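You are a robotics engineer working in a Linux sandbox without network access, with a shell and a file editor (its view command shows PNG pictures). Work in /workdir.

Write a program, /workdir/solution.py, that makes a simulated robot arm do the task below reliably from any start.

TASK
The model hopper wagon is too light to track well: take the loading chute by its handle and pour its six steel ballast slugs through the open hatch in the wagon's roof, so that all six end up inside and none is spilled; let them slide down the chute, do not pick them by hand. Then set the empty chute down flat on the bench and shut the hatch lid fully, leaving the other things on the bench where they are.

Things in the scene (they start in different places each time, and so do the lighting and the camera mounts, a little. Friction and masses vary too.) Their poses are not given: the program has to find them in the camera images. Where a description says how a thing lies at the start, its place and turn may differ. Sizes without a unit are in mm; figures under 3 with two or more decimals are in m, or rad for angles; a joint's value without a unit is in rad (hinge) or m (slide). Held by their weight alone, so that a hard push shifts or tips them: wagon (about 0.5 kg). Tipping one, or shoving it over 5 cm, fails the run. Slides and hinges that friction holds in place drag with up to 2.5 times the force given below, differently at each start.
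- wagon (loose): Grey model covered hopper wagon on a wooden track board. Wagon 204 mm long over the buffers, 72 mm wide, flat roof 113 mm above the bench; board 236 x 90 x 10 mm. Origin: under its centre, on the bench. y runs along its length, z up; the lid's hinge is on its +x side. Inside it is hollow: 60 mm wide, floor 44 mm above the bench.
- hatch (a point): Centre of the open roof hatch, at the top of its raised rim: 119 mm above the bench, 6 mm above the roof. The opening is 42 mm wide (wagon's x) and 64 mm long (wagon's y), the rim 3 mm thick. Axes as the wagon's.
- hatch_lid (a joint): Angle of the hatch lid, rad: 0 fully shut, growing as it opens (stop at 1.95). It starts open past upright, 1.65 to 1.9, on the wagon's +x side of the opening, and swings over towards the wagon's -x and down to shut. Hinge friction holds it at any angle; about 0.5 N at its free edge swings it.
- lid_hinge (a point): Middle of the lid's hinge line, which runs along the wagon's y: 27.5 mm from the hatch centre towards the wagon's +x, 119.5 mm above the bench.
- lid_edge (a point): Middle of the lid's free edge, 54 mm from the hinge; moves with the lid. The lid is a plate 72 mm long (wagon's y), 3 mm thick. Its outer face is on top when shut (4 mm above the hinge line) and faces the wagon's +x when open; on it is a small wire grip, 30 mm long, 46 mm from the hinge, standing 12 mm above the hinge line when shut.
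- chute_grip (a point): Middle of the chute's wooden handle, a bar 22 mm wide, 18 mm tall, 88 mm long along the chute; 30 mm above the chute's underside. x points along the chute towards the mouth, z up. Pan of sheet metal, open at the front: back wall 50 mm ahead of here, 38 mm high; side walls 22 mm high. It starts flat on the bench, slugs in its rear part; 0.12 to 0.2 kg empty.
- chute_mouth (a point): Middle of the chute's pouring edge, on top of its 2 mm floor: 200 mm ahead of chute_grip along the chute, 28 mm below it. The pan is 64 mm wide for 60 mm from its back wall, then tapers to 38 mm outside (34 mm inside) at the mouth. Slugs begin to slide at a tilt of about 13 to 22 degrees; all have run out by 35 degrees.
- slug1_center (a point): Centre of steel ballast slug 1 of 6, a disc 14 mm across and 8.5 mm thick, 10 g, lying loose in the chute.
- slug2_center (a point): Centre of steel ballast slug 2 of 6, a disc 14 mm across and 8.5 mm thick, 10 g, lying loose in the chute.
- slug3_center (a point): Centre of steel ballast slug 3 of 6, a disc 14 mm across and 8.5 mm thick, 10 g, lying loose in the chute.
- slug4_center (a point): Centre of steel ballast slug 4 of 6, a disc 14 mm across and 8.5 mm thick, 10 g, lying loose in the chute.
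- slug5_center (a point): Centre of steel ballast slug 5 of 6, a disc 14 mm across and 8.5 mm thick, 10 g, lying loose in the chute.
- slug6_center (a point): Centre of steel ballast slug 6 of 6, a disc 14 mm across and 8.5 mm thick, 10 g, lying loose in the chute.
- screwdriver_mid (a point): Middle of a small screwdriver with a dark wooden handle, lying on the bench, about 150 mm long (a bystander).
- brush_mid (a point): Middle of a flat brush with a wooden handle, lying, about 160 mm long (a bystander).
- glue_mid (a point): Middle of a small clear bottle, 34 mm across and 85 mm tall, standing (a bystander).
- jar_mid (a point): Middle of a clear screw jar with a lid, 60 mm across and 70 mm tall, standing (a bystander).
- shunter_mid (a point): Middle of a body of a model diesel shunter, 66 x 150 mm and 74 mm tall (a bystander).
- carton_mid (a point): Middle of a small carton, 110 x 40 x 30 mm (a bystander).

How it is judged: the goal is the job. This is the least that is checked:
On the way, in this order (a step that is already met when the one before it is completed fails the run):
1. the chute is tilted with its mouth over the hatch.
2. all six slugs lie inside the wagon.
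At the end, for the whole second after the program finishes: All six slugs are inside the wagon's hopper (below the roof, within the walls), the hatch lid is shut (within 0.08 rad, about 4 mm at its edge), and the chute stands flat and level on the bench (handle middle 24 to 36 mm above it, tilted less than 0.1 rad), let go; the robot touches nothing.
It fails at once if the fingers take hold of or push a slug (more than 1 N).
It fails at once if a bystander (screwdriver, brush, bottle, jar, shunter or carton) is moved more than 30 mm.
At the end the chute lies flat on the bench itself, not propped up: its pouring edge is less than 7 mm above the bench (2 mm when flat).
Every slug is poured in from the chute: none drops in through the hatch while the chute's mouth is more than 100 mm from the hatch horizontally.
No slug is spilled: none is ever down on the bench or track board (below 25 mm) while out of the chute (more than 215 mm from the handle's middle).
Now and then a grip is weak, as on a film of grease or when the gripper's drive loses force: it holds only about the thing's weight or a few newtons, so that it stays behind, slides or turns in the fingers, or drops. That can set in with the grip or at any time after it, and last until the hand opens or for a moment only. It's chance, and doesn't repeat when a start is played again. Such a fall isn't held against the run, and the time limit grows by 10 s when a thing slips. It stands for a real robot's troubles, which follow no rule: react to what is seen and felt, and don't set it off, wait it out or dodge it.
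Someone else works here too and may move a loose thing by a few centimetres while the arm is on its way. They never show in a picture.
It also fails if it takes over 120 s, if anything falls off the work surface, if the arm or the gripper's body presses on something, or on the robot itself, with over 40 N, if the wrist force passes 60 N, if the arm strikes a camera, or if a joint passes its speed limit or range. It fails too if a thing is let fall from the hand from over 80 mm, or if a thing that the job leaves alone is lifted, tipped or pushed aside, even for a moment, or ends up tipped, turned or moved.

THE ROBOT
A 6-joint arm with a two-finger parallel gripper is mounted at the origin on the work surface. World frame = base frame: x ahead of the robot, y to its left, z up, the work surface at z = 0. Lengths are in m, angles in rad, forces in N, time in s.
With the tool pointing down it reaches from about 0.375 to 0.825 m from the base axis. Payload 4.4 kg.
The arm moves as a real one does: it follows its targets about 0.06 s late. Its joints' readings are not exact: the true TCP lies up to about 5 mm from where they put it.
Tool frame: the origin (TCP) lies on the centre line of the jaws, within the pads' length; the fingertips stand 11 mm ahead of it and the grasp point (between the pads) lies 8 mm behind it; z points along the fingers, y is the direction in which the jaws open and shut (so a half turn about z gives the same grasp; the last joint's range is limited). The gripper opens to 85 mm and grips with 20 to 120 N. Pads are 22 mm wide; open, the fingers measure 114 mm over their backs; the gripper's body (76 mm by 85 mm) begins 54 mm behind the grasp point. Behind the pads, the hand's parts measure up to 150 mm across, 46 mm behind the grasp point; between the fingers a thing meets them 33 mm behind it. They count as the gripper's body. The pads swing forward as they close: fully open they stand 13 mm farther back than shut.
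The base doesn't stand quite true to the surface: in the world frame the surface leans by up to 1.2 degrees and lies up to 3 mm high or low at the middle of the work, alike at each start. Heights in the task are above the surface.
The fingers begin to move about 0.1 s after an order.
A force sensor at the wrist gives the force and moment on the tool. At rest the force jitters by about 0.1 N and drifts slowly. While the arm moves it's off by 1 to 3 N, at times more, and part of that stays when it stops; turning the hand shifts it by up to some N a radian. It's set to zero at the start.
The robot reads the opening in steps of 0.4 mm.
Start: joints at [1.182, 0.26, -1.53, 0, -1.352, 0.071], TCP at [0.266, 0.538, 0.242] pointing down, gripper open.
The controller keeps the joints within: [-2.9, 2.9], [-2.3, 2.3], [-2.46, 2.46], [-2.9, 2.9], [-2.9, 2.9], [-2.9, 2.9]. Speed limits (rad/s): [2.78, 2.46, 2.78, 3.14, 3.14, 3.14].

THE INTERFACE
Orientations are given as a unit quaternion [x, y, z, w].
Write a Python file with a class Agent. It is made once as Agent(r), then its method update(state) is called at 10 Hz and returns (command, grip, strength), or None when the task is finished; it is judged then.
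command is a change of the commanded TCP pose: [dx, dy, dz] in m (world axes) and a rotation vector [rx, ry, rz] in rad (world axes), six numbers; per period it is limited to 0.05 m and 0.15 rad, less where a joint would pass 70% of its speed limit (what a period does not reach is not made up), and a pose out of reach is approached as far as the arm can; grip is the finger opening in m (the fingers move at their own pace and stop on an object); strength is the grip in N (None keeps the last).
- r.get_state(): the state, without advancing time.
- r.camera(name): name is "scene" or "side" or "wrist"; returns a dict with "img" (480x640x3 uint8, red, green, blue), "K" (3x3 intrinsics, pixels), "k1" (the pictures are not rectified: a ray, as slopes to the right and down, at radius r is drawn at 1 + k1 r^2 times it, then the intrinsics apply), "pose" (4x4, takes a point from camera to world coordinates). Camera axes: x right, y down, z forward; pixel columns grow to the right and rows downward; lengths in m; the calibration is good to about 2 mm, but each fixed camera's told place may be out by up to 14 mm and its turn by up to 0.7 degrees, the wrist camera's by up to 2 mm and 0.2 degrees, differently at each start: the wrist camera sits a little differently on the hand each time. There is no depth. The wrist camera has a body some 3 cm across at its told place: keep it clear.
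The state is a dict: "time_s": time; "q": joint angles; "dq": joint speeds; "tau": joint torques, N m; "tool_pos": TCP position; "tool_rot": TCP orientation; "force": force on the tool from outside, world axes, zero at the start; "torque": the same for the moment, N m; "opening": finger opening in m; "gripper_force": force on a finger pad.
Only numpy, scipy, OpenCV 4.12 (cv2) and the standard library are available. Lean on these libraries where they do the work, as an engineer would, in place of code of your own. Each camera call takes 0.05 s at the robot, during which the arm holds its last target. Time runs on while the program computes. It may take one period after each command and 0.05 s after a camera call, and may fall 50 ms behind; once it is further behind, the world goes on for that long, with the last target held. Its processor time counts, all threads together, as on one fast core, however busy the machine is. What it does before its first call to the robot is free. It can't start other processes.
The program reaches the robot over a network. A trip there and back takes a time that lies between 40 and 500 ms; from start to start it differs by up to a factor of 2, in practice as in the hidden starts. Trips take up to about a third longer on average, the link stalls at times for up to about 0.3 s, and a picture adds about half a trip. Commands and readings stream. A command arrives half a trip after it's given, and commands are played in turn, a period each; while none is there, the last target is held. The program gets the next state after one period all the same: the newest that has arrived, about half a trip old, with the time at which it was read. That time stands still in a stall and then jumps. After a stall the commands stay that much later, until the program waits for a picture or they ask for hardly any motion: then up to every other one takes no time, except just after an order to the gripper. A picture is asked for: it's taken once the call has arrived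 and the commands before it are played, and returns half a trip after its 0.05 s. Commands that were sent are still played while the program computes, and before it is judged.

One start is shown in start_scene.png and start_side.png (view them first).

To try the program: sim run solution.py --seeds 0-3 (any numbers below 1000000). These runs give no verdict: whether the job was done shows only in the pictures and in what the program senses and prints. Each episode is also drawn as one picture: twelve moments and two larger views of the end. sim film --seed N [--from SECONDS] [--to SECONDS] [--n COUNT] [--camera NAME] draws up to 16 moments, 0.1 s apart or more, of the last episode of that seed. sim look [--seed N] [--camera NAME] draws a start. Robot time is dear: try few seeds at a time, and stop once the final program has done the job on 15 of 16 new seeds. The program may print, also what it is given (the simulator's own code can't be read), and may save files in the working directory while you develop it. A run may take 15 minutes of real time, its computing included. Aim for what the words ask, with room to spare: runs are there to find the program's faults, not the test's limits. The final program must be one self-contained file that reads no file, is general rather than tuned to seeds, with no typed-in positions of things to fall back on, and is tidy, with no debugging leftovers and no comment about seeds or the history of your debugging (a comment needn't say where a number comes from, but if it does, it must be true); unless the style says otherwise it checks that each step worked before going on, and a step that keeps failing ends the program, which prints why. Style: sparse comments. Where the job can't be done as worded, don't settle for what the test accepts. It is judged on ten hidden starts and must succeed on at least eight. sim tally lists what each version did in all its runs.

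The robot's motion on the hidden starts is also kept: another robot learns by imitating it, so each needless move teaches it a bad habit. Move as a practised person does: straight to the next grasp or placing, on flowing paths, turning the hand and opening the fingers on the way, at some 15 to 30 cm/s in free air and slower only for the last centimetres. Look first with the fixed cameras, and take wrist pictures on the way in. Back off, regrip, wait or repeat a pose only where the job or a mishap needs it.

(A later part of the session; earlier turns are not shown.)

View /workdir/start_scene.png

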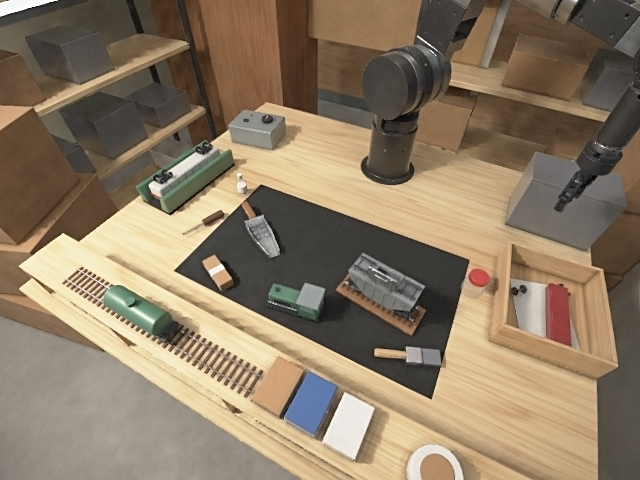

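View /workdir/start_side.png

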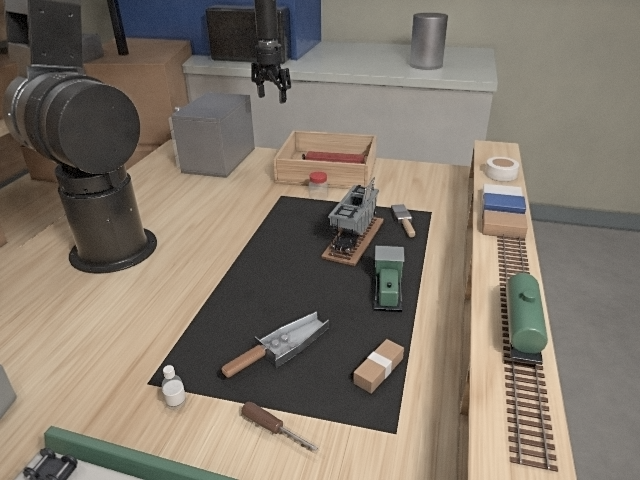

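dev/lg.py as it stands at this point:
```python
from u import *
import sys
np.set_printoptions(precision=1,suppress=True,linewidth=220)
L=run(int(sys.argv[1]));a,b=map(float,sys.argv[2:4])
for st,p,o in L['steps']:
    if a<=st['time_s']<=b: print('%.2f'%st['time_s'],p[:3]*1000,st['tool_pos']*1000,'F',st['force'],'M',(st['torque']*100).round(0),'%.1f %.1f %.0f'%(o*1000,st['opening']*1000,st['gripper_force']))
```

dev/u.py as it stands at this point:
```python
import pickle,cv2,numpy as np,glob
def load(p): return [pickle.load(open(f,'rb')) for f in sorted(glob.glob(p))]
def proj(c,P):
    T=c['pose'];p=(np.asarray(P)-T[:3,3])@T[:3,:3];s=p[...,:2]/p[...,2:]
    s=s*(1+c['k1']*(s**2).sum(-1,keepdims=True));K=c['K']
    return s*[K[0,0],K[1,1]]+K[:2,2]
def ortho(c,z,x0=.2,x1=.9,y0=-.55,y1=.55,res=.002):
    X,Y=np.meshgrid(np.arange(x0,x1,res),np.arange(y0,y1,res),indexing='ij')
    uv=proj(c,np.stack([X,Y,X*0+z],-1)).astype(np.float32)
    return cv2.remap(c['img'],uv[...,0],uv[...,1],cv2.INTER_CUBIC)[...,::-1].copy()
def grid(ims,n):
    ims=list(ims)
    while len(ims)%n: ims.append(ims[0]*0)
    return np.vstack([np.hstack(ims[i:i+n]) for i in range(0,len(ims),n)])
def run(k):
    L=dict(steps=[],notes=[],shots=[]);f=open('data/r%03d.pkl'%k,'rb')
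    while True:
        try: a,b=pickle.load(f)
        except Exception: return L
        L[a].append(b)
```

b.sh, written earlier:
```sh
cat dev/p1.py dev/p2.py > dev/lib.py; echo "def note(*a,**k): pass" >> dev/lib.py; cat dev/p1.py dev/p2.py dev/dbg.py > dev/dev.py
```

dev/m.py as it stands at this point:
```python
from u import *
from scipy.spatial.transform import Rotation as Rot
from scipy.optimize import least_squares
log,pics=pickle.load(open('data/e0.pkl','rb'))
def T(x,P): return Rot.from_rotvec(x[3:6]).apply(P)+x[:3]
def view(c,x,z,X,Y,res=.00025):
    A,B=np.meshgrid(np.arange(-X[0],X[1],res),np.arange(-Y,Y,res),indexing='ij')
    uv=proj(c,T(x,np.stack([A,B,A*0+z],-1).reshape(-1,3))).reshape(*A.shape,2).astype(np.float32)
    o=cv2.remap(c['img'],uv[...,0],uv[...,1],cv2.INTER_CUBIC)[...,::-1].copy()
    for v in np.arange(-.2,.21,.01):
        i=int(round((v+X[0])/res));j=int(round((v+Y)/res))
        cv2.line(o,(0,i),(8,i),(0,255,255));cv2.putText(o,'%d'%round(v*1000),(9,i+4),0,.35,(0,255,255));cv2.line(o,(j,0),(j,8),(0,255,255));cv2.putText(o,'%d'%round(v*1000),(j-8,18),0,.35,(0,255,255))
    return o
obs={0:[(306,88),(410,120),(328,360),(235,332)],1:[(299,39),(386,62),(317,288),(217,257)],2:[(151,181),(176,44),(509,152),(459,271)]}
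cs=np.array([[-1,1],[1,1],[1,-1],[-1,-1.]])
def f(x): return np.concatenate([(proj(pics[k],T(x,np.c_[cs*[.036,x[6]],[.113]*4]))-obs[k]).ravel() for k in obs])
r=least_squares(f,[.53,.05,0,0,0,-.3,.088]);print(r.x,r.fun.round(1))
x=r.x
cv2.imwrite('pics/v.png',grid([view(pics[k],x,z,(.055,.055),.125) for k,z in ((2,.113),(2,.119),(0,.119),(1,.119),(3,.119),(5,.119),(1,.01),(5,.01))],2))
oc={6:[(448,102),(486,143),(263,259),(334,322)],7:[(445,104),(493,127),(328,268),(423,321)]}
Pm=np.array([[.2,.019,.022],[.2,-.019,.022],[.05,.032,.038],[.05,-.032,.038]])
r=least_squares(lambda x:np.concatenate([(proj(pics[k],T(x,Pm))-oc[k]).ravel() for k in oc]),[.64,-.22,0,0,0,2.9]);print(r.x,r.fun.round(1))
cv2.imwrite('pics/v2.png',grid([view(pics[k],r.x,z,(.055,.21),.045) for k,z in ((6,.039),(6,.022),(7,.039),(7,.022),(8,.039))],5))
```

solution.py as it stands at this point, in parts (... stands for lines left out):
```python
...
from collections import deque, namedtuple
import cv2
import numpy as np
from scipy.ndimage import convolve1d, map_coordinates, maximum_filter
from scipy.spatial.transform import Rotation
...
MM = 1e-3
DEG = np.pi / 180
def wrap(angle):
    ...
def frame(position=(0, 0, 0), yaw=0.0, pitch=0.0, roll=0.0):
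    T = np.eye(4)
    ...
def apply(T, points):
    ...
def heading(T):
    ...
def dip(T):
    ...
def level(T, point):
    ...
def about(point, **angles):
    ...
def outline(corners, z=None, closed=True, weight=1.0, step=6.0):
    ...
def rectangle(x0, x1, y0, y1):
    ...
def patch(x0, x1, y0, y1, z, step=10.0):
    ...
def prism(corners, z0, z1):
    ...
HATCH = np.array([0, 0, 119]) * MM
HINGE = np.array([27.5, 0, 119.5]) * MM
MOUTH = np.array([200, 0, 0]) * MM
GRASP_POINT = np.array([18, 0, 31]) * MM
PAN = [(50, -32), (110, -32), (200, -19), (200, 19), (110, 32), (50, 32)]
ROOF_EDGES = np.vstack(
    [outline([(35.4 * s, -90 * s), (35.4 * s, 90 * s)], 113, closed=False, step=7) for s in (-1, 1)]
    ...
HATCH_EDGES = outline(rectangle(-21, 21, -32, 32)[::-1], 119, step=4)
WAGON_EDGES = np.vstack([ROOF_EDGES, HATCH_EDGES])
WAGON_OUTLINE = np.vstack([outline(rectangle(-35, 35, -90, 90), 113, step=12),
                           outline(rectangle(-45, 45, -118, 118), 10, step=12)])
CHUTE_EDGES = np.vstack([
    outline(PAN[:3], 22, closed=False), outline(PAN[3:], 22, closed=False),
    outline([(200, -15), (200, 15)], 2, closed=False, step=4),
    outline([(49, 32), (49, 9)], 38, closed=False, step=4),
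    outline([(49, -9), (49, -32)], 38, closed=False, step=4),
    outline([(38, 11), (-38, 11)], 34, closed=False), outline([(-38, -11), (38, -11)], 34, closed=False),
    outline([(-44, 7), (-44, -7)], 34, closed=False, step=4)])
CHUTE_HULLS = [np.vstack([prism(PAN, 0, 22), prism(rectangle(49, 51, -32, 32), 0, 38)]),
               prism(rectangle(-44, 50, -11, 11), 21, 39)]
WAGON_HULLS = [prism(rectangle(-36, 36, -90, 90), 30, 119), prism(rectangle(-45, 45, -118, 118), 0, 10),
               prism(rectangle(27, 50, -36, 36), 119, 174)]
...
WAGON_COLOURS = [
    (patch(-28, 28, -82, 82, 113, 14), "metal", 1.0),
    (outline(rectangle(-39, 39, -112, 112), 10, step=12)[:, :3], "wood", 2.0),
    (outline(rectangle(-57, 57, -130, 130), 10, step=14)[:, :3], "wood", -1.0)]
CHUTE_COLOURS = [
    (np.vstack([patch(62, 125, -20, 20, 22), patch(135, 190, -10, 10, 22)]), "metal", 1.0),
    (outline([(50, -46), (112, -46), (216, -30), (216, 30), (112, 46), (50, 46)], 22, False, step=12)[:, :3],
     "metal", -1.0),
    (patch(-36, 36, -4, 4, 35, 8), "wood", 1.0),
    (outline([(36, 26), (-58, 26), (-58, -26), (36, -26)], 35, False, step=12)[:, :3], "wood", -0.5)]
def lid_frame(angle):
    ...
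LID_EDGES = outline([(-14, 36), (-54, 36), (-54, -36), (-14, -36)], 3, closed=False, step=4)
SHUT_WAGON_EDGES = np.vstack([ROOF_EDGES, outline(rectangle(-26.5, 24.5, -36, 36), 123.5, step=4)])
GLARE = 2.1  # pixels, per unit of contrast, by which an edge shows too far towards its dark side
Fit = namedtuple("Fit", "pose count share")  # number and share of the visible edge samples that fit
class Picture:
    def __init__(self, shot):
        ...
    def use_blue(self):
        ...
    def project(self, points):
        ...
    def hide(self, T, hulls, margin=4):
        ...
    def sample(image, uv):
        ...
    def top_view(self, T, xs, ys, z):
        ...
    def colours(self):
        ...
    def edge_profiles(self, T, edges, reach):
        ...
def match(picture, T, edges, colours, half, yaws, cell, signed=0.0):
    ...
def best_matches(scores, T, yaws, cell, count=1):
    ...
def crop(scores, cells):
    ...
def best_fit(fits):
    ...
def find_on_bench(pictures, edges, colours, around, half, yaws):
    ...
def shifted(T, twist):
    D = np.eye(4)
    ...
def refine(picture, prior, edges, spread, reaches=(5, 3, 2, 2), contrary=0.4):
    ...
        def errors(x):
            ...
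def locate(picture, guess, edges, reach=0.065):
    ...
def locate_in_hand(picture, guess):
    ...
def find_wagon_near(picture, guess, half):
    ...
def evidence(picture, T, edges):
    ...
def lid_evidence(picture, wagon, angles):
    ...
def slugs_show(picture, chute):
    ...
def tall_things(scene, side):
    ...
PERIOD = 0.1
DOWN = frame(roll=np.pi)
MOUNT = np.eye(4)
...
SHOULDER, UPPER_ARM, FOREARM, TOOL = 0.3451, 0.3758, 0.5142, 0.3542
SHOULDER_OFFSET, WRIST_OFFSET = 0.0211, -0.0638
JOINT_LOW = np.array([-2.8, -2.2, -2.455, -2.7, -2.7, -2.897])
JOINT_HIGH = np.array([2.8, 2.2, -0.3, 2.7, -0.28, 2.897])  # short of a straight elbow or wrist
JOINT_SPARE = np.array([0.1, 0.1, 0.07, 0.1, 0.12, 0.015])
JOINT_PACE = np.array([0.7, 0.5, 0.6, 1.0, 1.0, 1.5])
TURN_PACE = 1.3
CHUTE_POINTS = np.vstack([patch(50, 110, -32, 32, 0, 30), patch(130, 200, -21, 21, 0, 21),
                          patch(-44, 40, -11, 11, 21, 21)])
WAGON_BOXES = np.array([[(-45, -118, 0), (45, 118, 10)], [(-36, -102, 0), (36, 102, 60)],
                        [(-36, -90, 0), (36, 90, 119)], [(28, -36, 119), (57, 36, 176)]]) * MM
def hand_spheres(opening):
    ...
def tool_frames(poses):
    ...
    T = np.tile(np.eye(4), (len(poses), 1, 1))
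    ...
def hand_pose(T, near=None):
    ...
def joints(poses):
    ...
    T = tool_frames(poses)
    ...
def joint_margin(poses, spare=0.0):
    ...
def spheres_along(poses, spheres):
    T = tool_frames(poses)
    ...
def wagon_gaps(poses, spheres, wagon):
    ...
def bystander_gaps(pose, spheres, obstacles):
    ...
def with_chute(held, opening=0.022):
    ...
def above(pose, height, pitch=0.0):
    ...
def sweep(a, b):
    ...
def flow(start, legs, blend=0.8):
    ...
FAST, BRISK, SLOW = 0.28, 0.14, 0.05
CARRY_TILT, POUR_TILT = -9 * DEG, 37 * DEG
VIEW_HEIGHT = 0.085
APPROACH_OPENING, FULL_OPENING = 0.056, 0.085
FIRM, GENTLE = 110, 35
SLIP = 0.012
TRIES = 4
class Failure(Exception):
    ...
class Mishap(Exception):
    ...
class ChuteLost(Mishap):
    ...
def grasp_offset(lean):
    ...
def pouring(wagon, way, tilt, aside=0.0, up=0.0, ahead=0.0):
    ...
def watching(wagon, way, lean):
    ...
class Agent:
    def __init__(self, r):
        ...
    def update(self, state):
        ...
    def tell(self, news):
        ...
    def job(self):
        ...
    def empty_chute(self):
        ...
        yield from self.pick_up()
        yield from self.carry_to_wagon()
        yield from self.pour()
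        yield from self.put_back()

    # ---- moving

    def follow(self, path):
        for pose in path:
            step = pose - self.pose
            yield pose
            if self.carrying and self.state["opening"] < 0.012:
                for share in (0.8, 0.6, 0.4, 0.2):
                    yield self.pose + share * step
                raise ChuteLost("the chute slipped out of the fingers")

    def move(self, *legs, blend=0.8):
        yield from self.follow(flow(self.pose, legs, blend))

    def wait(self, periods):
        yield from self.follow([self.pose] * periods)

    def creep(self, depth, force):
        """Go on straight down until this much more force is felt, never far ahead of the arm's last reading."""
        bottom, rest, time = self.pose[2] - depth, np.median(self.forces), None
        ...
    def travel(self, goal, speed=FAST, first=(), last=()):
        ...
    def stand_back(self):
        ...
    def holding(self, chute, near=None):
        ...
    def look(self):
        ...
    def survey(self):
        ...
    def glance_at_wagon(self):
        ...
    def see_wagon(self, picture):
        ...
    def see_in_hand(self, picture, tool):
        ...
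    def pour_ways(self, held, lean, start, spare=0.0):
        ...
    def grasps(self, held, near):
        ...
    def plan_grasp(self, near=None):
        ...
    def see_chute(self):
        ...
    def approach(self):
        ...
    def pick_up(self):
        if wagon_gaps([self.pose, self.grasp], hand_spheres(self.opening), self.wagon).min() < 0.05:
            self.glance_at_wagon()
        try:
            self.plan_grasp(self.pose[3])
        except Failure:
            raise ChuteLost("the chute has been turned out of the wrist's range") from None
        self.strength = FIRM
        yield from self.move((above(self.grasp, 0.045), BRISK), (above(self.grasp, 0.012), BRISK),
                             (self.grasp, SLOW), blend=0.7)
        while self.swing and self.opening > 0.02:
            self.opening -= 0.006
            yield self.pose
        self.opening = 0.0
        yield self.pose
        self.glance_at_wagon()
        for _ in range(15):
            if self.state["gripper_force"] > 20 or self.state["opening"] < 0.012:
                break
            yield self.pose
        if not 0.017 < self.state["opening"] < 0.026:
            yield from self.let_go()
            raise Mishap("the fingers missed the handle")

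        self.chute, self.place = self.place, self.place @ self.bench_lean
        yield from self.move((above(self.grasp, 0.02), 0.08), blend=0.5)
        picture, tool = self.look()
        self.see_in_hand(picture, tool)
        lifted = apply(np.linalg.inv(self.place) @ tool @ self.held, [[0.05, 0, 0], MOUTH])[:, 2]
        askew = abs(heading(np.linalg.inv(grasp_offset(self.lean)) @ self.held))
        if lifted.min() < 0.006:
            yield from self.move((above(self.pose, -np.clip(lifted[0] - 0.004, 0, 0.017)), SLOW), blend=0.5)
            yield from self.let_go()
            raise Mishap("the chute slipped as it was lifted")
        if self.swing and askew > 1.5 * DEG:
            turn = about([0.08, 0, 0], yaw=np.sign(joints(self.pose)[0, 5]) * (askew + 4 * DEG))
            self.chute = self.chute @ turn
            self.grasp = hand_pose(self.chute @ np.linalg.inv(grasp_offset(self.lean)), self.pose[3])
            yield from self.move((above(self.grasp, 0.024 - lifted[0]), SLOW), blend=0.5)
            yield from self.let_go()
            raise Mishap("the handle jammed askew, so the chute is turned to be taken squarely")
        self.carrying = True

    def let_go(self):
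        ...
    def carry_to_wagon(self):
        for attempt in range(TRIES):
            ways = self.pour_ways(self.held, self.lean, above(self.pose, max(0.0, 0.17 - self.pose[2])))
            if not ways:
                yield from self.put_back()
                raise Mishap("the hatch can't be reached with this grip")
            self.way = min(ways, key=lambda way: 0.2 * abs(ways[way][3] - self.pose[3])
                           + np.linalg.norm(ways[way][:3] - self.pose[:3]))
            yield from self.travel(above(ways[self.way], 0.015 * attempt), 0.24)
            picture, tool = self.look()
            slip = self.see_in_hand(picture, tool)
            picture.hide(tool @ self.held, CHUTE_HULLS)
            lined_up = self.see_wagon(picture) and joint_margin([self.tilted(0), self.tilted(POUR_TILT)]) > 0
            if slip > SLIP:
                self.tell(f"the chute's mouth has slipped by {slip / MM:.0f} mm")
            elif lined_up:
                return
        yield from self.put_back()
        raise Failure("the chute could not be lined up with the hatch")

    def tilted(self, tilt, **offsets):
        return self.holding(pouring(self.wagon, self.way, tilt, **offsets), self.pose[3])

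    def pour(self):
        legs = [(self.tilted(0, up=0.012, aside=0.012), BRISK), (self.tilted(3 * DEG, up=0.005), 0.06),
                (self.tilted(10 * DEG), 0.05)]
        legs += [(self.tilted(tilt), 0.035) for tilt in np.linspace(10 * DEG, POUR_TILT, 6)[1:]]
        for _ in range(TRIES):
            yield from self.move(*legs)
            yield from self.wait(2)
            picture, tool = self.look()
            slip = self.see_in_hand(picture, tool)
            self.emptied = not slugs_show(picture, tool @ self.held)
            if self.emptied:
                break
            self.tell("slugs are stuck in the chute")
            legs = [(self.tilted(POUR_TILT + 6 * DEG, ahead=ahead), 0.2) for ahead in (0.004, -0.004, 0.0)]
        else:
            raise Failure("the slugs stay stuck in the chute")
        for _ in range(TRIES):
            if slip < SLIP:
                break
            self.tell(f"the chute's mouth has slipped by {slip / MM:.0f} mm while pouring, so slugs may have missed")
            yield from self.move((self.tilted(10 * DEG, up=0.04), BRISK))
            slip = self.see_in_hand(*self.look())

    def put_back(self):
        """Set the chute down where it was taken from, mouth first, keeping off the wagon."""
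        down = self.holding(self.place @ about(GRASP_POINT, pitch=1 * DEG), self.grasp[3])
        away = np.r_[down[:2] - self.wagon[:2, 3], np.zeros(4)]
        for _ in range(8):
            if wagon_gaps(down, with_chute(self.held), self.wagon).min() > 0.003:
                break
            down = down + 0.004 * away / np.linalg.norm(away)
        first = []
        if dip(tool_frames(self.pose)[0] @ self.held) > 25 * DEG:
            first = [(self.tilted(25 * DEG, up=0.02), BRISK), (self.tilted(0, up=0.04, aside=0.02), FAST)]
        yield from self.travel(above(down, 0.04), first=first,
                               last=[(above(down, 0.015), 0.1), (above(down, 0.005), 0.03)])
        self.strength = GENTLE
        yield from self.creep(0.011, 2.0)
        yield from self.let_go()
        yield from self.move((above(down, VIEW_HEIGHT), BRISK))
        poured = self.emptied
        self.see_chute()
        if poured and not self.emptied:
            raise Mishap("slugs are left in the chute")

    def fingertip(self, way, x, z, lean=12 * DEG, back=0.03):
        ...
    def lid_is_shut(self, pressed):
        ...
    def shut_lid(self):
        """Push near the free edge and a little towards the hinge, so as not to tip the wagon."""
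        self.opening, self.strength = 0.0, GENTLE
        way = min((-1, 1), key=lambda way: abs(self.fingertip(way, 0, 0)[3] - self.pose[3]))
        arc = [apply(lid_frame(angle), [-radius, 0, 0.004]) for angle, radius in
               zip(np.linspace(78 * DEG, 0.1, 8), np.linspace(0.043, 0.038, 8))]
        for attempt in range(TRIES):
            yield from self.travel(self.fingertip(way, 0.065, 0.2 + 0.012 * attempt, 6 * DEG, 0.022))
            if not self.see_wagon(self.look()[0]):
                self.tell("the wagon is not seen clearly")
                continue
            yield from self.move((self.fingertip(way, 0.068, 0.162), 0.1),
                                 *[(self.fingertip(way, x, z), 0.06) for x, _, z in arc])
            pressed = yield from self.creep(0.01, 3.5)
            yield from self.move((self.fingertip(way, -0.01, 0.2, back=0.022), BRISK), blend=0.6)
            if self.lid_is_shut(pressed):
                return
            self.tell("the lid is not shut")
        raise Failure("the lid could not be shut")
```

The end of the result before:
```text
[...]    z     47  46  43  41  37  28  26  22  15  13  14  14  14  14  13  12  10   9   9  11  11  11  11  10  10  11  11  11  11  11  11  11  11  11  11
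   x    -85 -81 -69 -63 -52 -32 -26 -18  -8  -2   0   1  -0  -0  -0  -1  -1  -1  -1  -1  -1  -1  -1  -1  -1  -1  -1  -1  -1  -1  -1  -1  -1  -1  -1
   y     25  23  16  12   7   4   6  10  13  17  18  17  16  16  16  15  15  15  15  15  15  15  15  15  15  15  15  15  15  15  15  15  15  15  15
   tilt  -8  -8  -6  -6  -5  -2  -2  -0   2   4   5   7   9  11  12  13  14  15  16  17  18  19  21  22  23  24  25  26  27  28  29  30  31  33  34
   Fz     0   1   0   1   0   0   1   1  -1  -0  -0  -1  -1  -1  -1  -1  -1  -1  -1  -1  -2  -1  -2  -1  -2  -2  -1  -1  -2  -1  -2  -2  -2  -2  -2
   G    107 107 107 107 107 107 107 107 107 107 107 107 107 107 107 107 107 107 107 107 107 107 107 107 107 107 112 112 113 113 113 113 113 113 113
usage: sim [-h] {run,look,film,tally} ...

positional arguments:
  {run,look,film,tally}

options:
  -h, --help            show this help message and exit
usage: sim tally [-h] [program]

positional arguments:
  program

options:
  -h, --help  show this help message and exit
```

```bash
cd /workdir; ls /tmp/bash_jobs*/ | head -3; ls /tmp/bash_jobs*/ | wc -l; grep -rh "was moved" /tmp/bash_jobs*/ --include=stdout 2>/dev/null | grep upsets | head; ls; python3 dev/lg.py 28 19.5 23.2; sim film --seed 31 --from 21.2 --to 22.3 --n 12 --camera side
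```

```text
672e7a1b33de
1
data
dev
pics
solution.py
start_scene.png
start_side.png
19.55 [587.3 199.3 140.7] [582.  209.6  67.8] F [-2.  -1.5 -2.4] M [92. 23. -3.] 0.0 20.3 107
19.63 [585.9 183.2 148.1] [582.6 210.6  84.7] F [-1.7 -1.5 -2.9] M [93. 21.  1.] 0.0 20.3 107
19.75 [583.9 163.1 151.4] [584.3 210.1 109.7] F [-1.1 -0.7 -1.9] M [92. 19.  6.] 0.0 20.3 107
19.84 [581.2 140.9 152.7] [585.6 206.7 126.5] F [-2.2 -0.8 -1.9] M [88. 23.  0.] 0.0 20.3 107
19.97 [577.9 118.2 153.5] [588.1 198.2 144.2] F [-1.1  0.7 -1.8] M [102.  18.  12.] 0.0 20.3 107
20.05 [574.   95.7 154.2] [585.5 182.1 150.6] F [-0.7  0.6 -2.2] M [98. 18.  7.] 0.0 20.3 107
20.17 [569.4  73.3 155. ] [580.9 154.6 154.6] F [-0.3 -1.8 -2.5] M [95. 20.  2.] 0.0 20.3 108
20.26 [564.1  51.  155.7] [578.  133.1 155.8] F [-2.  -1.1 -1.2] M [93. 21.  1.] 0.0 20.3 108
20.36 [558.   29.  156.4] [574.6 110.1 156.8] F [-1.1 -1.5 -1.3] M [95. 19.  2.] 0.0 20.3 108
20.47 [551.2   7.1 157.2] [570.1  85.7 157.6] F [-1.8 -1.2 -1.5] M [94. 18.  4.] 0.0 20.3 108
20.56 [543.6 -14.4 157.9] [565.7  65.2 158.1] F [-1.  -1.2 -1.4] M [95. 17.  2.] 0.0 20.3 108
20.65 [535.2 -35.7 158.6] [560.6  44.9 158.7] F [-1.7 -0.9 -1.6] M [97. 16.  4.] 0.0 20.3 108
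20.76 [526.  -56.6 159.3] [553.8  21.  159.5] F [-2.  -1.6 -1.6] M [94. 16.  3.] 0.0 20.3 108
20.87 [516.4 -76.4 159.9] [546.3  -1.3 160.4] F [-2.2 -0.8 -1.6] M [95. 14.  1.] 0.0 20.3 108
20.97 [507.6 -93.4 160.5] [539.2 -21.8 161. ] F [-1.1 -1.1 -2.5] M [96. 12.  4.] 0.0 20.3 108
21.05 [ 500.8 -106.   161. ] [531.9 -39.6 161.3] F [-1.  -1.3 -2.5] M [96. 12.  3.] 0.0 20.3 108
21.16 [ 496.6 -113.5  161.2] [521.5 -62.3 162. ] F [-1.4 -1.2 -2.1] M [95. 14.  1.] 0.0 20.3 108
21.23 [ 494.8 -116.7  161.3] [514.1 -77.1 162.7] F [-1.6 -0.8 -1.9] M [96. 13. -1.] 0.0 20.3 108
21.37 [ 494.3 -117.4  161.4] [502.6 -99.  164.1] F [-1.6 -1.6 -1.7] M [90. 15. -3.] 0.0 20.3 107
21.42 [ 494.7 -117.1  161.4] [ 499.7 -104.8  164.3] F [-1.5 -2.  -1.7] M [88. 14. -3.] 0.0 20.3 108
22.18 [ 496.5 -115.8  161.5] [ 494.2 -117.1  161.7] F [-1.7 -1.1 -1.7] M [95. 10. -0.] 0.0 20.3 108
22.32 [ 500.7 -112.8  161.6] [ 494.3 -117.   161.9] F [-1.6 -1.3 -1.8] M [96. 12.  4.] 0.0 20.3 108
22.40 [ 507.5 -107.7  162. ] [ 494.3 -117.   161.9] F [-1.7 -1.2 -1.7] M [97. 10.  1.] 0.0 20.3 108
22.48 [ 516.7 -100.7  162.4] [ 494.3 -117.   161.9] F [-1.7 -1.3 -1.8] M [95.  9.  2.] 0.0 20.3 108
22.62 [527.1 -92.7 162.9] [ 498.1 -115.5  163.6] F [-2.4 -1.5 -1.8] M [90. 14. -0.] 0.0 20.3 107
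22.71 [537.9 -84.3 163.4] [ 505.3 -110.8  164.3] F [-1.8 -0.8 -2.2] M [91. 13. -2.] 0.0 20.3 107
22.79 [548.4 -76.  163.9] [ 513.3 -106.   164.9] F [-2.  -1.3 -1.1] M [89. 13. -2.] 0.0 20.3 107
22.92 [558.4 -68.8 164.5] [524.5 -98.  163.7] F [-1.7 -1.8 -1.4] M [92. 12. -0.] 0.0 20.3 108
23.02 [567.2 -63.3 165.3] [532.8 -91.  162.7] F [-2.3 -1.4 -2.2] M [92.  9.  1.] 0.0 20.3 108
23.08 [574.2 -60.3 166.5] [538.9 -85.7 162.7] F [-2.5 -1.7 -2. ] M [90. 10. -0.] 0.0 20.3 108
23.20 [579.1 -59.4 168.6] [551.9 -76.1 163.9] F [-1.5 -1.4 -2.3] M [91.  6.  6.] 0.0 20.3 107
picture: /workdir/pics/part_3_31.png
```

```bash
cd /workdir; sim film --seed 31 --from 20.6 --to 22.1 --n 16 --camera side
```

View /workdir/pics/part_4_31.png

```text
picture: /workdir/pics/part_4_31.png
```

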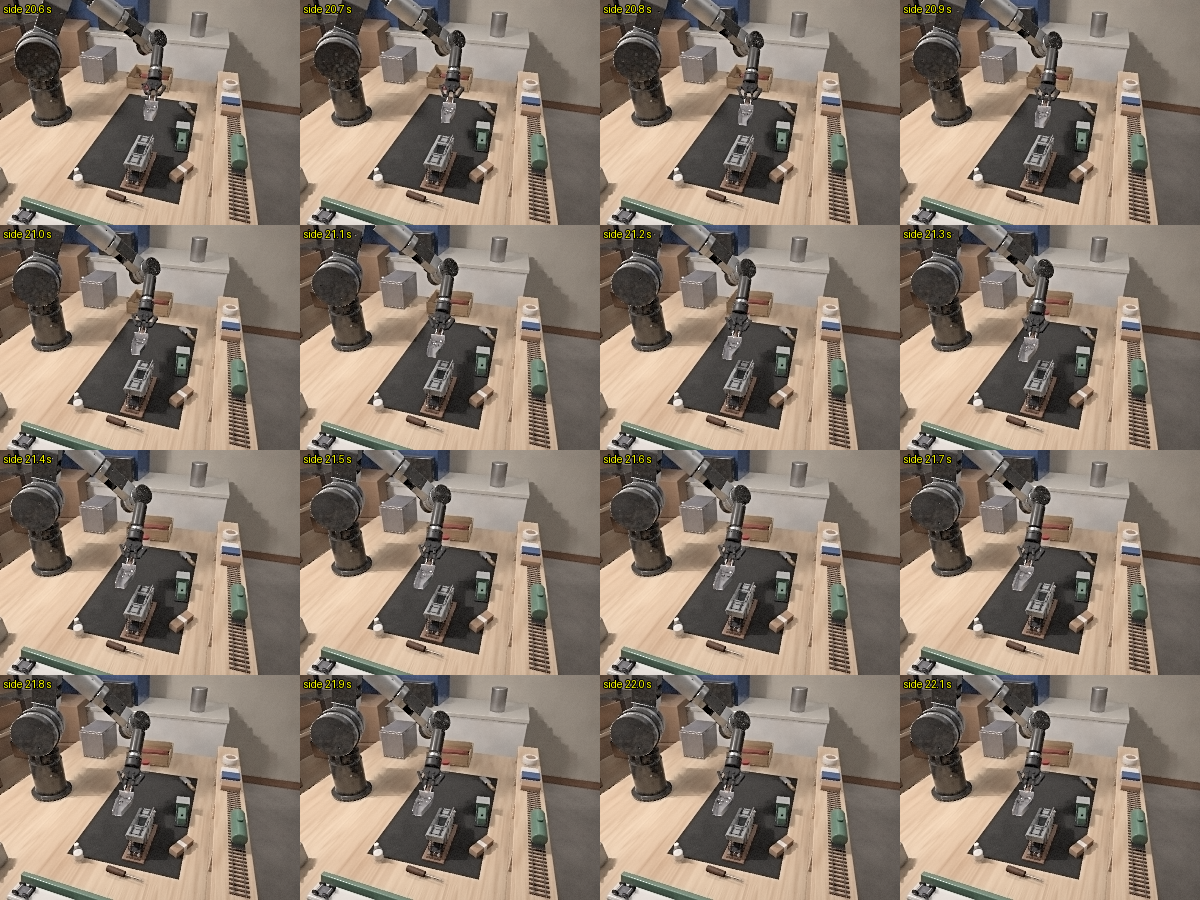

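```bash
cd /workdir; cat > dev/t14.py <<'E'
from u import *
import sys,lib
from lib import *
for k in range(1,29):
    try: L=run(k)
    except Exception as e: continue
    out=[]
    for n in L.get('notes',[]):
        if n['tag'] in('wagon','glance','chute') and n['a'] and isinstance(n['a'][0],np.ndarray) and n['a'][0].shape==(4,4):
            T=n['a'][0]
            if n['tag']!='chute': out.append('%s%.0f(%.0f,%.0f%s)'%(n['tag'][0],n['t'],T[0,3]*1e3,T[1,3]*1e3,' n%s'%n['a'][1] if n['tag']=='wagon' else ''))
    print(k,*out)
E
python3 dev/t14.py
```

```text
1 w11(638,204 n0.4186046511627907) w29(643,204 n0.7885714285714286) w35(643,205 n0.568)
2 w12(550,-136 n0.6559139784946236) w26(550,-140 n0.6585365853658537) w33(548,-140 n0.6033057851239669)
3 w13(580,73 n0.6521739130434783) w28(584,69 n0.39655172413793105) w36(583,70 n0.5241935483870968)
4 w13(634,-43 n0.19021739130434784) w32(696,-17 n0.16666666666666666) w41(720,-62 n0.2857142857142857)
5 w11(599,-269 n0.828125) w27(602,-268 n0.6628571428571428) w35(602,-268 n0.6166666666666667)
6 w12(558,240 n0.44642857142857145) w29(565,238 n0.848314606741573) w36(563,239 n0.7851239669421488)
7 g7(615,-251) w13(604,-254 n64) w32(602,-257 n114) w38(602,-257 n70)
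8 g7(583,-108) w14(580,-114 n151) w32(577,-114 n114) w39(571,-100 n61)
9 g8(539,-225) w13(536,-231 n79) w29(537,-232 n121) w36(555,-236 n94)
10 g9(462,195) w15(439,140 n47) g15(461,195) w17(457,205 n43) w33(460,205 n116) w40(460,206 n73)
11 g8(539,-225) w14(537,-232 n96) w31(535,-238 n54) w36(533,-235 n76) w38(532,-232 n84) w43(531,-232 n69)
12 g8(629,-265) w14(643,-280 n156) w29(639,-279 n66) w34(638,-277 n84)
13 g8(511,59) w13(509,59 n162) w29(510,82 n56) w33(511,56 n71) w35(511,58 n75) w40(509,56 n79)
14 g7(608,-171) w12(640,-155 n161) w29(619,-208 n59) w35(624,-196 n39) w37(638,-157 n71) w43(636,-156 n75)
15 g8(539,-225) g14(539,-225) w19(536,-232 n120) w34(535,-232 n81) w40(525,-216 n57)
16 g7(457,-112) w13(452,-104 n142) w29(454,-100 n78) w34(450,-105 n80)
17 g7(593,248) w13(601,244 n103) w32(600,244 n93) w38(598,238 n82)
18 g6(495,-243) w11(490,-244 n116) w25(488,-248 n84) w30(486,-243 n63)
19 g7(523,-211) w13(490,-237 n49) w30(487,-232 n158) w36(487,-232 n141)
20 g10(517,21) g16(518,22) w22(517,25 n112) w37(515,26 n163) w44(513,25 n153)
21 g8(574,137) w13(578,138 n170) w28(579,137 n146) w35(577,135 n146)
22 g8(504,-109) w14(502,-109 n99) w30(502,-110 n151) w37(499,-109 n152)
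23 g7(545,216) w11(550,219 n149) w27(552,217 n153) w34(551,215 n134)
24 g8(617,-110) w13(616,-107 n109) w30(616,-108 n147) w37(616,-108 n147)
25 g8(641,211) w14(639,190 n89) w31(638,191 n153) w37(638,190 n141)
26 g9(469,76) w15(467,77 n164) w32(464,78 n142) w39(462,76 n159)
27 g6(569,148) g8(569,148) g12(569,148) g14(569,148) w19(571,147 n157)
28 g6(597,-270) g12(595,-270) g12(580,-270) g17(598,-271) w22(592,-247 n145) w36(590,-247 n152) w43(589,-247 n138)
```

```bash
cd /workdir; cat > dev/t15.py <<'E'
from u import *
import sys,lib
from lib import *
L=run(28);shot=[s for s in L['shots'] if s['name']=='wrist'][0]
W=frame([.55,0,0]);rows=[]
for lean in (38,26,10):
  row=[]
  for tilt,aside,up,ahead in ((-9,.09,.035,.04),(-2,.03,.018,.015),(0,0,.02,0.02),(5,0,.004,0)):
    C=pouring(W,1,tilt*DEG,aside,up,ahead);tool=C@np.linalg.inv(grasp_offset(lean*DEG))
    p=Picture(dict(shot,pose=tool@MOUNT));p.hide(C,CHUTE_HULLS);gap=10
    p.hide(tool, [prism(rectangle(-11, 11, s * gap, s * (gap + 12)), -45, 9) for s in (-1, 1)]+ [prism(rectangle(-40, 19, -gap - 22, gap + 22), -70, -42),prism(rectangle(-40, 8, -75, 75), -70, -35)], 2)
    im=cv2.cvtColor(p.clear*200,cv2.COLOR_GRAY2BGR)
    for T,E,c in ((W,WAGON_EDGES,(0,0,255)),(W@lid_frame(1.8),LID_EDGES,(255,0,0))):
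        for u in p.project(apply(T,E[:,:3])): cv2.circle(im,tuple(map(int,u)),3,c,-1)
    print(lean,tilt,p.edge_profiles(W,WAGON_EDGES,2)[3].sum());row.append(cv2.resize(im,(400,300)))
  rows.append(np.hstack(row))
cv2.imwrite('pics/v2.png',np.vstack(rows))
E
python3 dev/t15.py
```

View /workdir/pics/v2.png

```text
38 -9 206
38 -2 72
38 0 5
38 5 8
26 -9 144
26 -2 45
26 0 0
26 5 0
10 -9 90
10 -2 25
10 0 0
10 5 0
```

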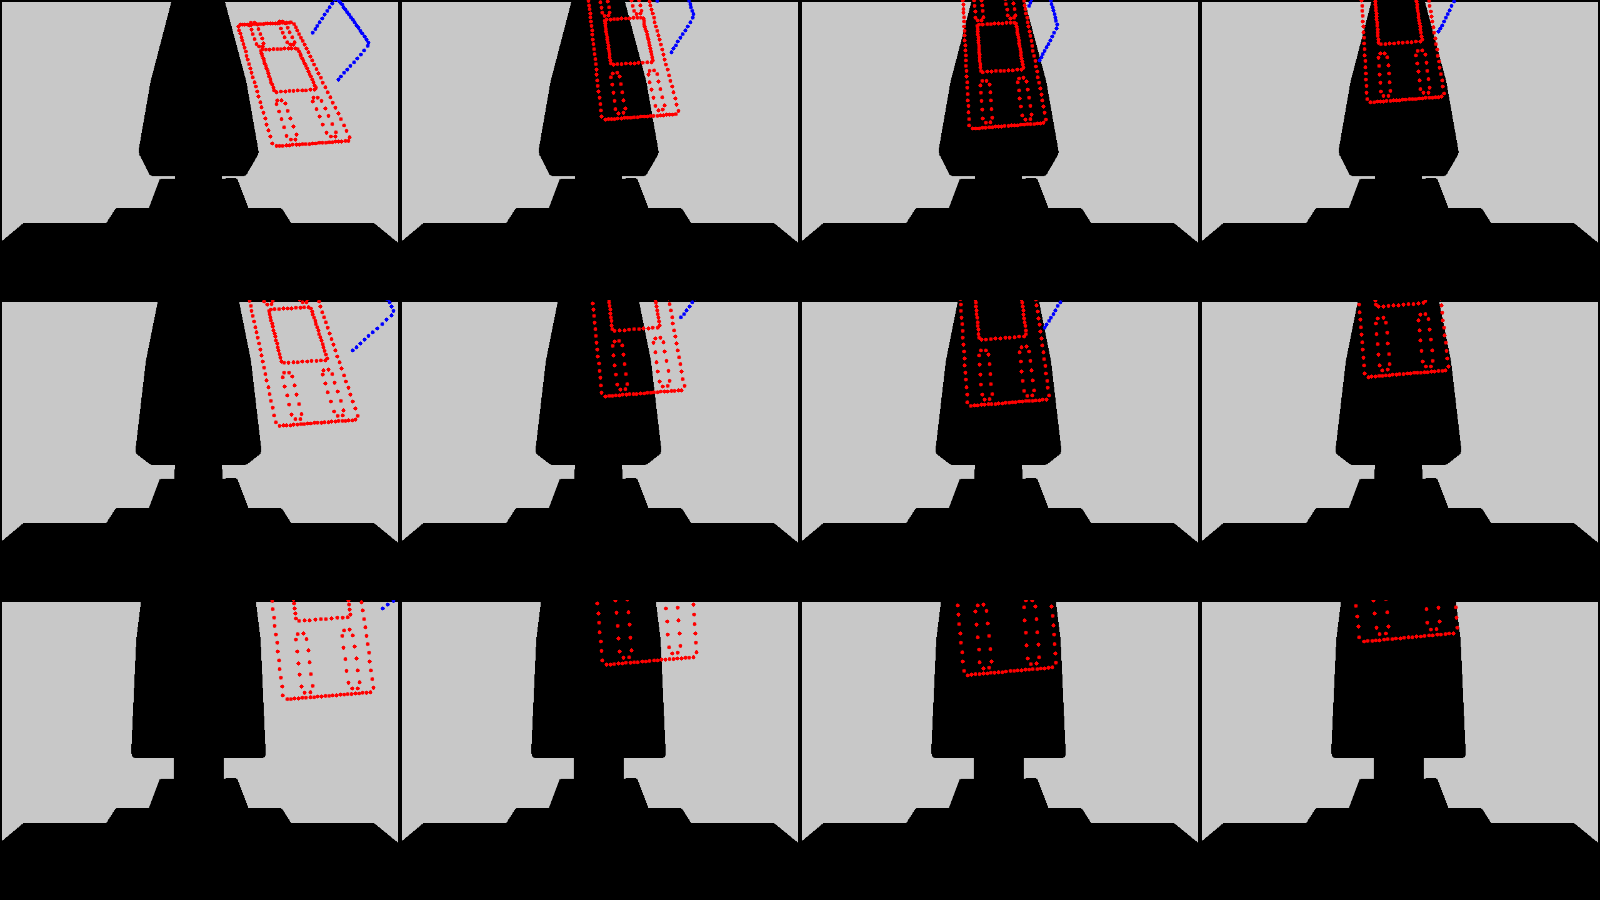

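```bash
cd /workdir; python3 dev/lg.py 28 29.6 31.6; grep -n "def see_wagon" -A 14 solution.py
```

```text
29.73 [591.2 217.8  33.2] [590.4 217.3  53.2] F [-1.9 -1.2 -1.8] M [75. 19.  1.] 0.0 19.9 126
29.83 [591.2 217.8  31.2] [589.6 217.3  43.2] F [-1.6 -1.7 -1.8] M [74. 23.  0.] 0.0 19.9 126
29.92 [591.2 217.8  30.1] [589.4 217.6  38.4] F [-1.7 -1.6 -1.9] M [75. 19.  3.] 0.0 19.9 126
30.03 [591.2 217.8  29.7] [589.5 218.   34.9] F [-1.5 -1.7 -1.3] M [73. 18.  0.] 0.0 19.9 126
30.10 [591.2 217.8  29.6] [589.7 218.4  33.6] F [-1.6 -1.6 -1.3] M [72. 22.  1.] 0.0 19.9 126
30.20 [591.2 217.8  29.6] [590.3 219.   32.2] F [-1.5 -1.8 -1.3] M [72. 17.  1.] 0.0 19.9 126
30.33 [591.2 217.8  29.1] [591.  218.9  30.9] F [-1.5 -1.7 -1.2] M [73. 20.  2.] 0.0 19.9 126
30.43 [591.2 217.8  28.6] [590.9 218.7  30.2] F [-1.5 -1.8 -1.2] M [72. 20.  2.] 0.0 19.9 126
30.53 [591.2 217.8  28.1] [591.  218.7  30.1] F [-1.3 -1.8 -1.2] M [73. 19.  3.] 0.0 19.9 126
30.63 [591.2 217.8  27.9] [591.1 218.7  30.1] F [-1.4 -1.8 -1.4] M [72. 19.  1.] 0.0 19.9 126
30.73 [591.2 217.8  27.9] [591.3 218.8  30.1] F [-1.6 -1.6 -1.1] M [71. 19.  1.] 0.0 19.9 126
30.83 [591.2 217.8  27.4] [591.2 218.7  29.4] F [-1.5 -1.5 -1.2] M [72. 19.  1.] 0.0 19.9 126
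30.93 [591.2 217.8  26.9] [591.  218.5  28.5] F [-1.7 -1.3  0.1] M [47. 10.  8.] 0.0 19.9 125
30.93 [591.2 217.8  26.9] [591.  218.5  28.5] F [-1.7 -1.3  0.1] M [47. 10.  8.] 0.0 19.9 125
31.08 [591.2 217.8  26.9] [590.9 218.3  28.1] F [-1.5 -1.2  0.8] M [26.  5.  7.] 56.0 19.9 125
31.21 [591.2 217.8  26.9] [591.2 218.1  28. ] F [-2.  -0.9  1.2] M [21.  8. -2.] 56.0 19.9 125
31.33 [591.2 217.8  26.9] [591.3 217.8  27.7] F [-1.8 -0.5  1.8] M [ 6. -3.  9.] 56.0 19.9 125
31.43 [591.2 217.8  27.4] [591.2 217.7  27.3] F [-1.2 -0.4  2.6] M [-10. -15.  21.] 56.0 19.9 126
31.52 [591.2 217.8  29.6] [591.4 217.8  27.3] F [-1.7 -1.5  0.7] M [39. 14.  2.] 56.0 29.7 0
691:    def see_wagon(self, picture):
692-        """Update the wagon's pose; returns whether enough of it showed to rely on."""
693-        fit = locate(picture.use_blue(), self.wagon, WAGON_EDGES)
694-        if fit.count < 45 or fit.share < 0.5:
695-            self.glance_at_wagon()
696-            return False
697-        moved = np.linalg.norm(apply(fit.pose, HATCH) - apply(self.wagon, HATCH)) > 0.02
698-        self.wagon = level(fit.pose, HATCH)
699-        return fit.count >= 75 or not moved
700-
701-    def see_in_hand(self, picture, tool):
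702-        """Update the chute's pose in the hand; returns how far its mouth has slipped."""
703-        fit = locate_in_hand(picture, tool @ self.held)
704-        if fit.count < 15 or fit.share < 0.4:
705-            raise ChuteLost("the chute is not seen in the hand")
```

```bash
cd /workdir; python3 - <<'E'
s=open('solution.py').read()
def rep(a,b):
    global s
    assert s.count(a)==1,a
    s=s.replace(a,b)
def between(a,b,new):
    global s
    i=s.index(a);j=s.index(b,i);s=s[:i]+new+s[j:]
between("    def follow(self, path):","    def wait(self",'''    def follow(self, path, limit=np.inf):
        """Returns whether the end was reached without something pushing the hand up by more than the limit."""
        rest = np.median(self.forces)
        for pose in path:
            step = pose - self.pose
            yield pose
            if self.carrying and self.state["opening"] < 0.012:
                for share in (0.8, 0.6, 0.4, 0.2):
                    yield self.pose + share * step
                raise ChuteLost("the chute slipped out of the fingers")
            if self.state["force"][2] - rest > limit:
                return False
        return True

    def move(self, *legs, blend=0.8, limit=np.inf):
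        return (yield from self.follow(flow(self.pose, legs, blend), limit))

''')
between("    def see_wagon(self","    def see_in_hand",'''    def see_wagon(self, picture, tool):
        """Update the wagon's pose; returns whether enough of it showed to rely on.
        If it isn't where it was it may still be moving, so it is watched until it stands."""
        expected = apply(self.wagon, HATCH)
        for _ in range(TRIES):
            if self.carrying:
                picture.hide(tool @ self.held, CHUTE_HULLS)
            fit = locate(picture.use_blue(), self.wagon, WAGON_EDGES)
            if fit.count < 45 or fit.share < 0.5:
                break
            hatch, before = apply(fit.pose, HATCH), apply(self.wagon, HATCH)
            self.wagon = level(fit.pose, HATCH)
            if np.linalg.norm((hatch - before)[:2]) < 0.006:
                return fit.count >= 75 or np.linalg.norm(hatch - expected) < 0.02
            picture, tool = self.look()
        self.glance_at_wagon()
        return False

''')
rep('''            picture.hide(tool @ self.held, CHUTE_HULLS)
            lined_up = self.see_wagon(picture) and joint_margin([self.tilted(0), self.tilted(POUR_TILT)]) > 0
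''','''            lined_up = self.see_wagon(picture, tool) and joint_margin([self.tilted(0), self.tilted(POUR_TILT)]) > 0
''')
rep("self.see_wagon(self.look()[0])","self.see_wagon(*self.look())")
between("    def pour(self):","        for _ in range(TRIES):\n            if slip < SLIP",'''    def tipping(self, start):
        return [(self.tilted(tilt), 0.035) for tilt in np.linspace(start, POUR_TILT, 6)]

    def pour(self):
        legs = [(self.tilted(0, up=0.012, aside=0.012), BRISK), (self.tilted(3 * DEG, up=0.005), 0.06),
                (self.tilted(10 * DEG), 0.05)] + self.tipping(10 * DEG)[1:]
        if not (yield from self.move(*legs, limit=5.0)):
            self.tell("the chute has touched the wagon")
            picture, tool = self.look()
            self.see_in_hand(picture, tool)
            tilt = np.clip(dip(tool @ self.held), 0, POUR_TILT)
            yield from self.move((self.tilted(tilt, up=0.005), 0.06), *self.tipping(tilt)[1:])
        for _ in range(TRIES):
            yield from self.wait(2)
            picture, tool = self.look()
            slip = self.see_in_hand(picture, tool)
            self.emptied = not slugs_show(picture, tool @ self.held)
            if self.emptied:
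                break
            self.tell("slugs are stuck in the chute")
            yield from self.move(*[(self.tilted(POUR_TILT + 6 * DEG, ahead=ahead), 0.2) for ahead in (0.004, -0.004, 0)])
        else:
            raise Failure("the slugs stay stuck in the chute")
''')
rep('''        return [(self.tilted(tilt), 0.035) for tilt in np.linspace(start, POUR_TILT, 6)]''','''        return [(self.tilted(tilt), 0.035) for tilt in np.linspace(start, POUR_TILT, 6)[1:]]''')
rep("self.tipping(10 * DEG)[1:]","self.tipping(10 * DEG)")
rep("self.tipping(tilt)[1:]","self.tipping(tilt)")
rep('''            yield from self.move(*[(self.tilted(POUR_TILT + 6 * DEG, ahead=ahead), 0.2) for ahead in (0.004, -0.004, 0)])
''','''            shake = [(self.tilted(POUR_TILT + 6 * DEG, ahead=ahead), 0.2) for ahead in (0.004, -0.004, 0.0)]
            yield from self.move(*shake)
''')
rep('''        self.strength = GENTLE
        yield from self.creep(0.011''','''        yield from self.creep(0.011''')
rep('''        self.strength = FIRM
        yield from self.move((above(self.grasp, 0.045)''','''        yield from self.move((above(self.grasp, 0.045)''')
open('solution.py','w').write(s)
E
awk 'length>120{print FILENAME": "FNR": "length}' solution.py
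sh dev/b.sh
cat dev/dev.py > dev/f3.py; cat >> dev/f3.py <<'E'

# fault injection: the chute is believed to sit 6 degrees higher at the mouth than it does, as after a slip
_B=Agent
class Agent(_B):
    def pour(s):
        s.held=s.held@about(GRASP_POINT,pitch=-5.5*DEG)
        yield from _B.pour(s)
E
sim run dev/f3.py --seeds 32
```

```text
seed 32: ran (40.93 s, 2.92 s of it while the program computed)
  peaks (forces smoothed over 0.04 s; joint_speed as a share of its limit): {'wrist_N': 13.55, 'joint_speed': 0.48}
  printed:
    log 29
    0.0 plan 34 0 0.175 0.0568
    5.8 chute [658.3 230.3 -3.6 | 159.4 -0.9 0.0] 63 0.9 from [645.0 235.0 0.0 | 160.0 0.0 0.0]
    5.8 plan 30 0 0.173 0.0612
    7.7 glance [453.3 -50.6 0.0 | -5.9 -0.0 -0.0] 2.53
    9.4 hand [-3.1 -0.4 -0.9 | -0.2 -1.4 0.0] 44 0.88
    14.7 hand [-3.0 -0.8 -1.8 | -0.1 -1.4 -0.0] 41 0.82
    14.7 wagon [446.2 -42.7 -5.7 | -6.1 0.0 0.0] 132 0.81 from [449.3 -49.8 0.0 | -5.9 -0.0 -0.0]
    15.2 wagon [446.1 -42.7 -5.6 | -6.1 0.0 0.0] 132 0.8 from [446.2 -42.7 -5.7 | -6.1 0.0 0.0]
    At 16.7 s: the chute has touched the wagon
    17.1 hand [-0.7 -0.4 -3.9 | -0.0 -3.5 -0.0] 41 0.854
    20.8 hand [-2.2 -0.5 -1.6 | -0.2 -2.3 -0.0] 40 0.8 mouth [-0.6 -17.0 128.9 | 84.8 38.2 -0.1]
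    27.0 creep True -2.22 0.908
    29.1 chute [651.7 232.8 -2.9 | 159.5 1.1 0.2] 71 0.91 from [658.8 230.1 -3.3 | 159.4 0.0 0.0]
    32.6 wagon [442.7 -44.5 -3.7 | -7.2 0.0 0.0] 139 0.794 from [446.1 -42.7 -5.6 | -6.1 0.0 0.0]
    37.9 creep True -6.86 2.51
    39.4 wagon [441.4 -44.7 -5.1 | -7.4 0.0 0.0] 145 0.863 from [442.7 -44.5 -3.7 | -7.2 0.0 0.0]
    39.4 lid 1
    39.4 lid 0.855
    Done: the chute is empty and flat on the bench, and the lid is shut.
seed 32 drawn, picture: /workdir/pics/film_48_32.png
1 run
```

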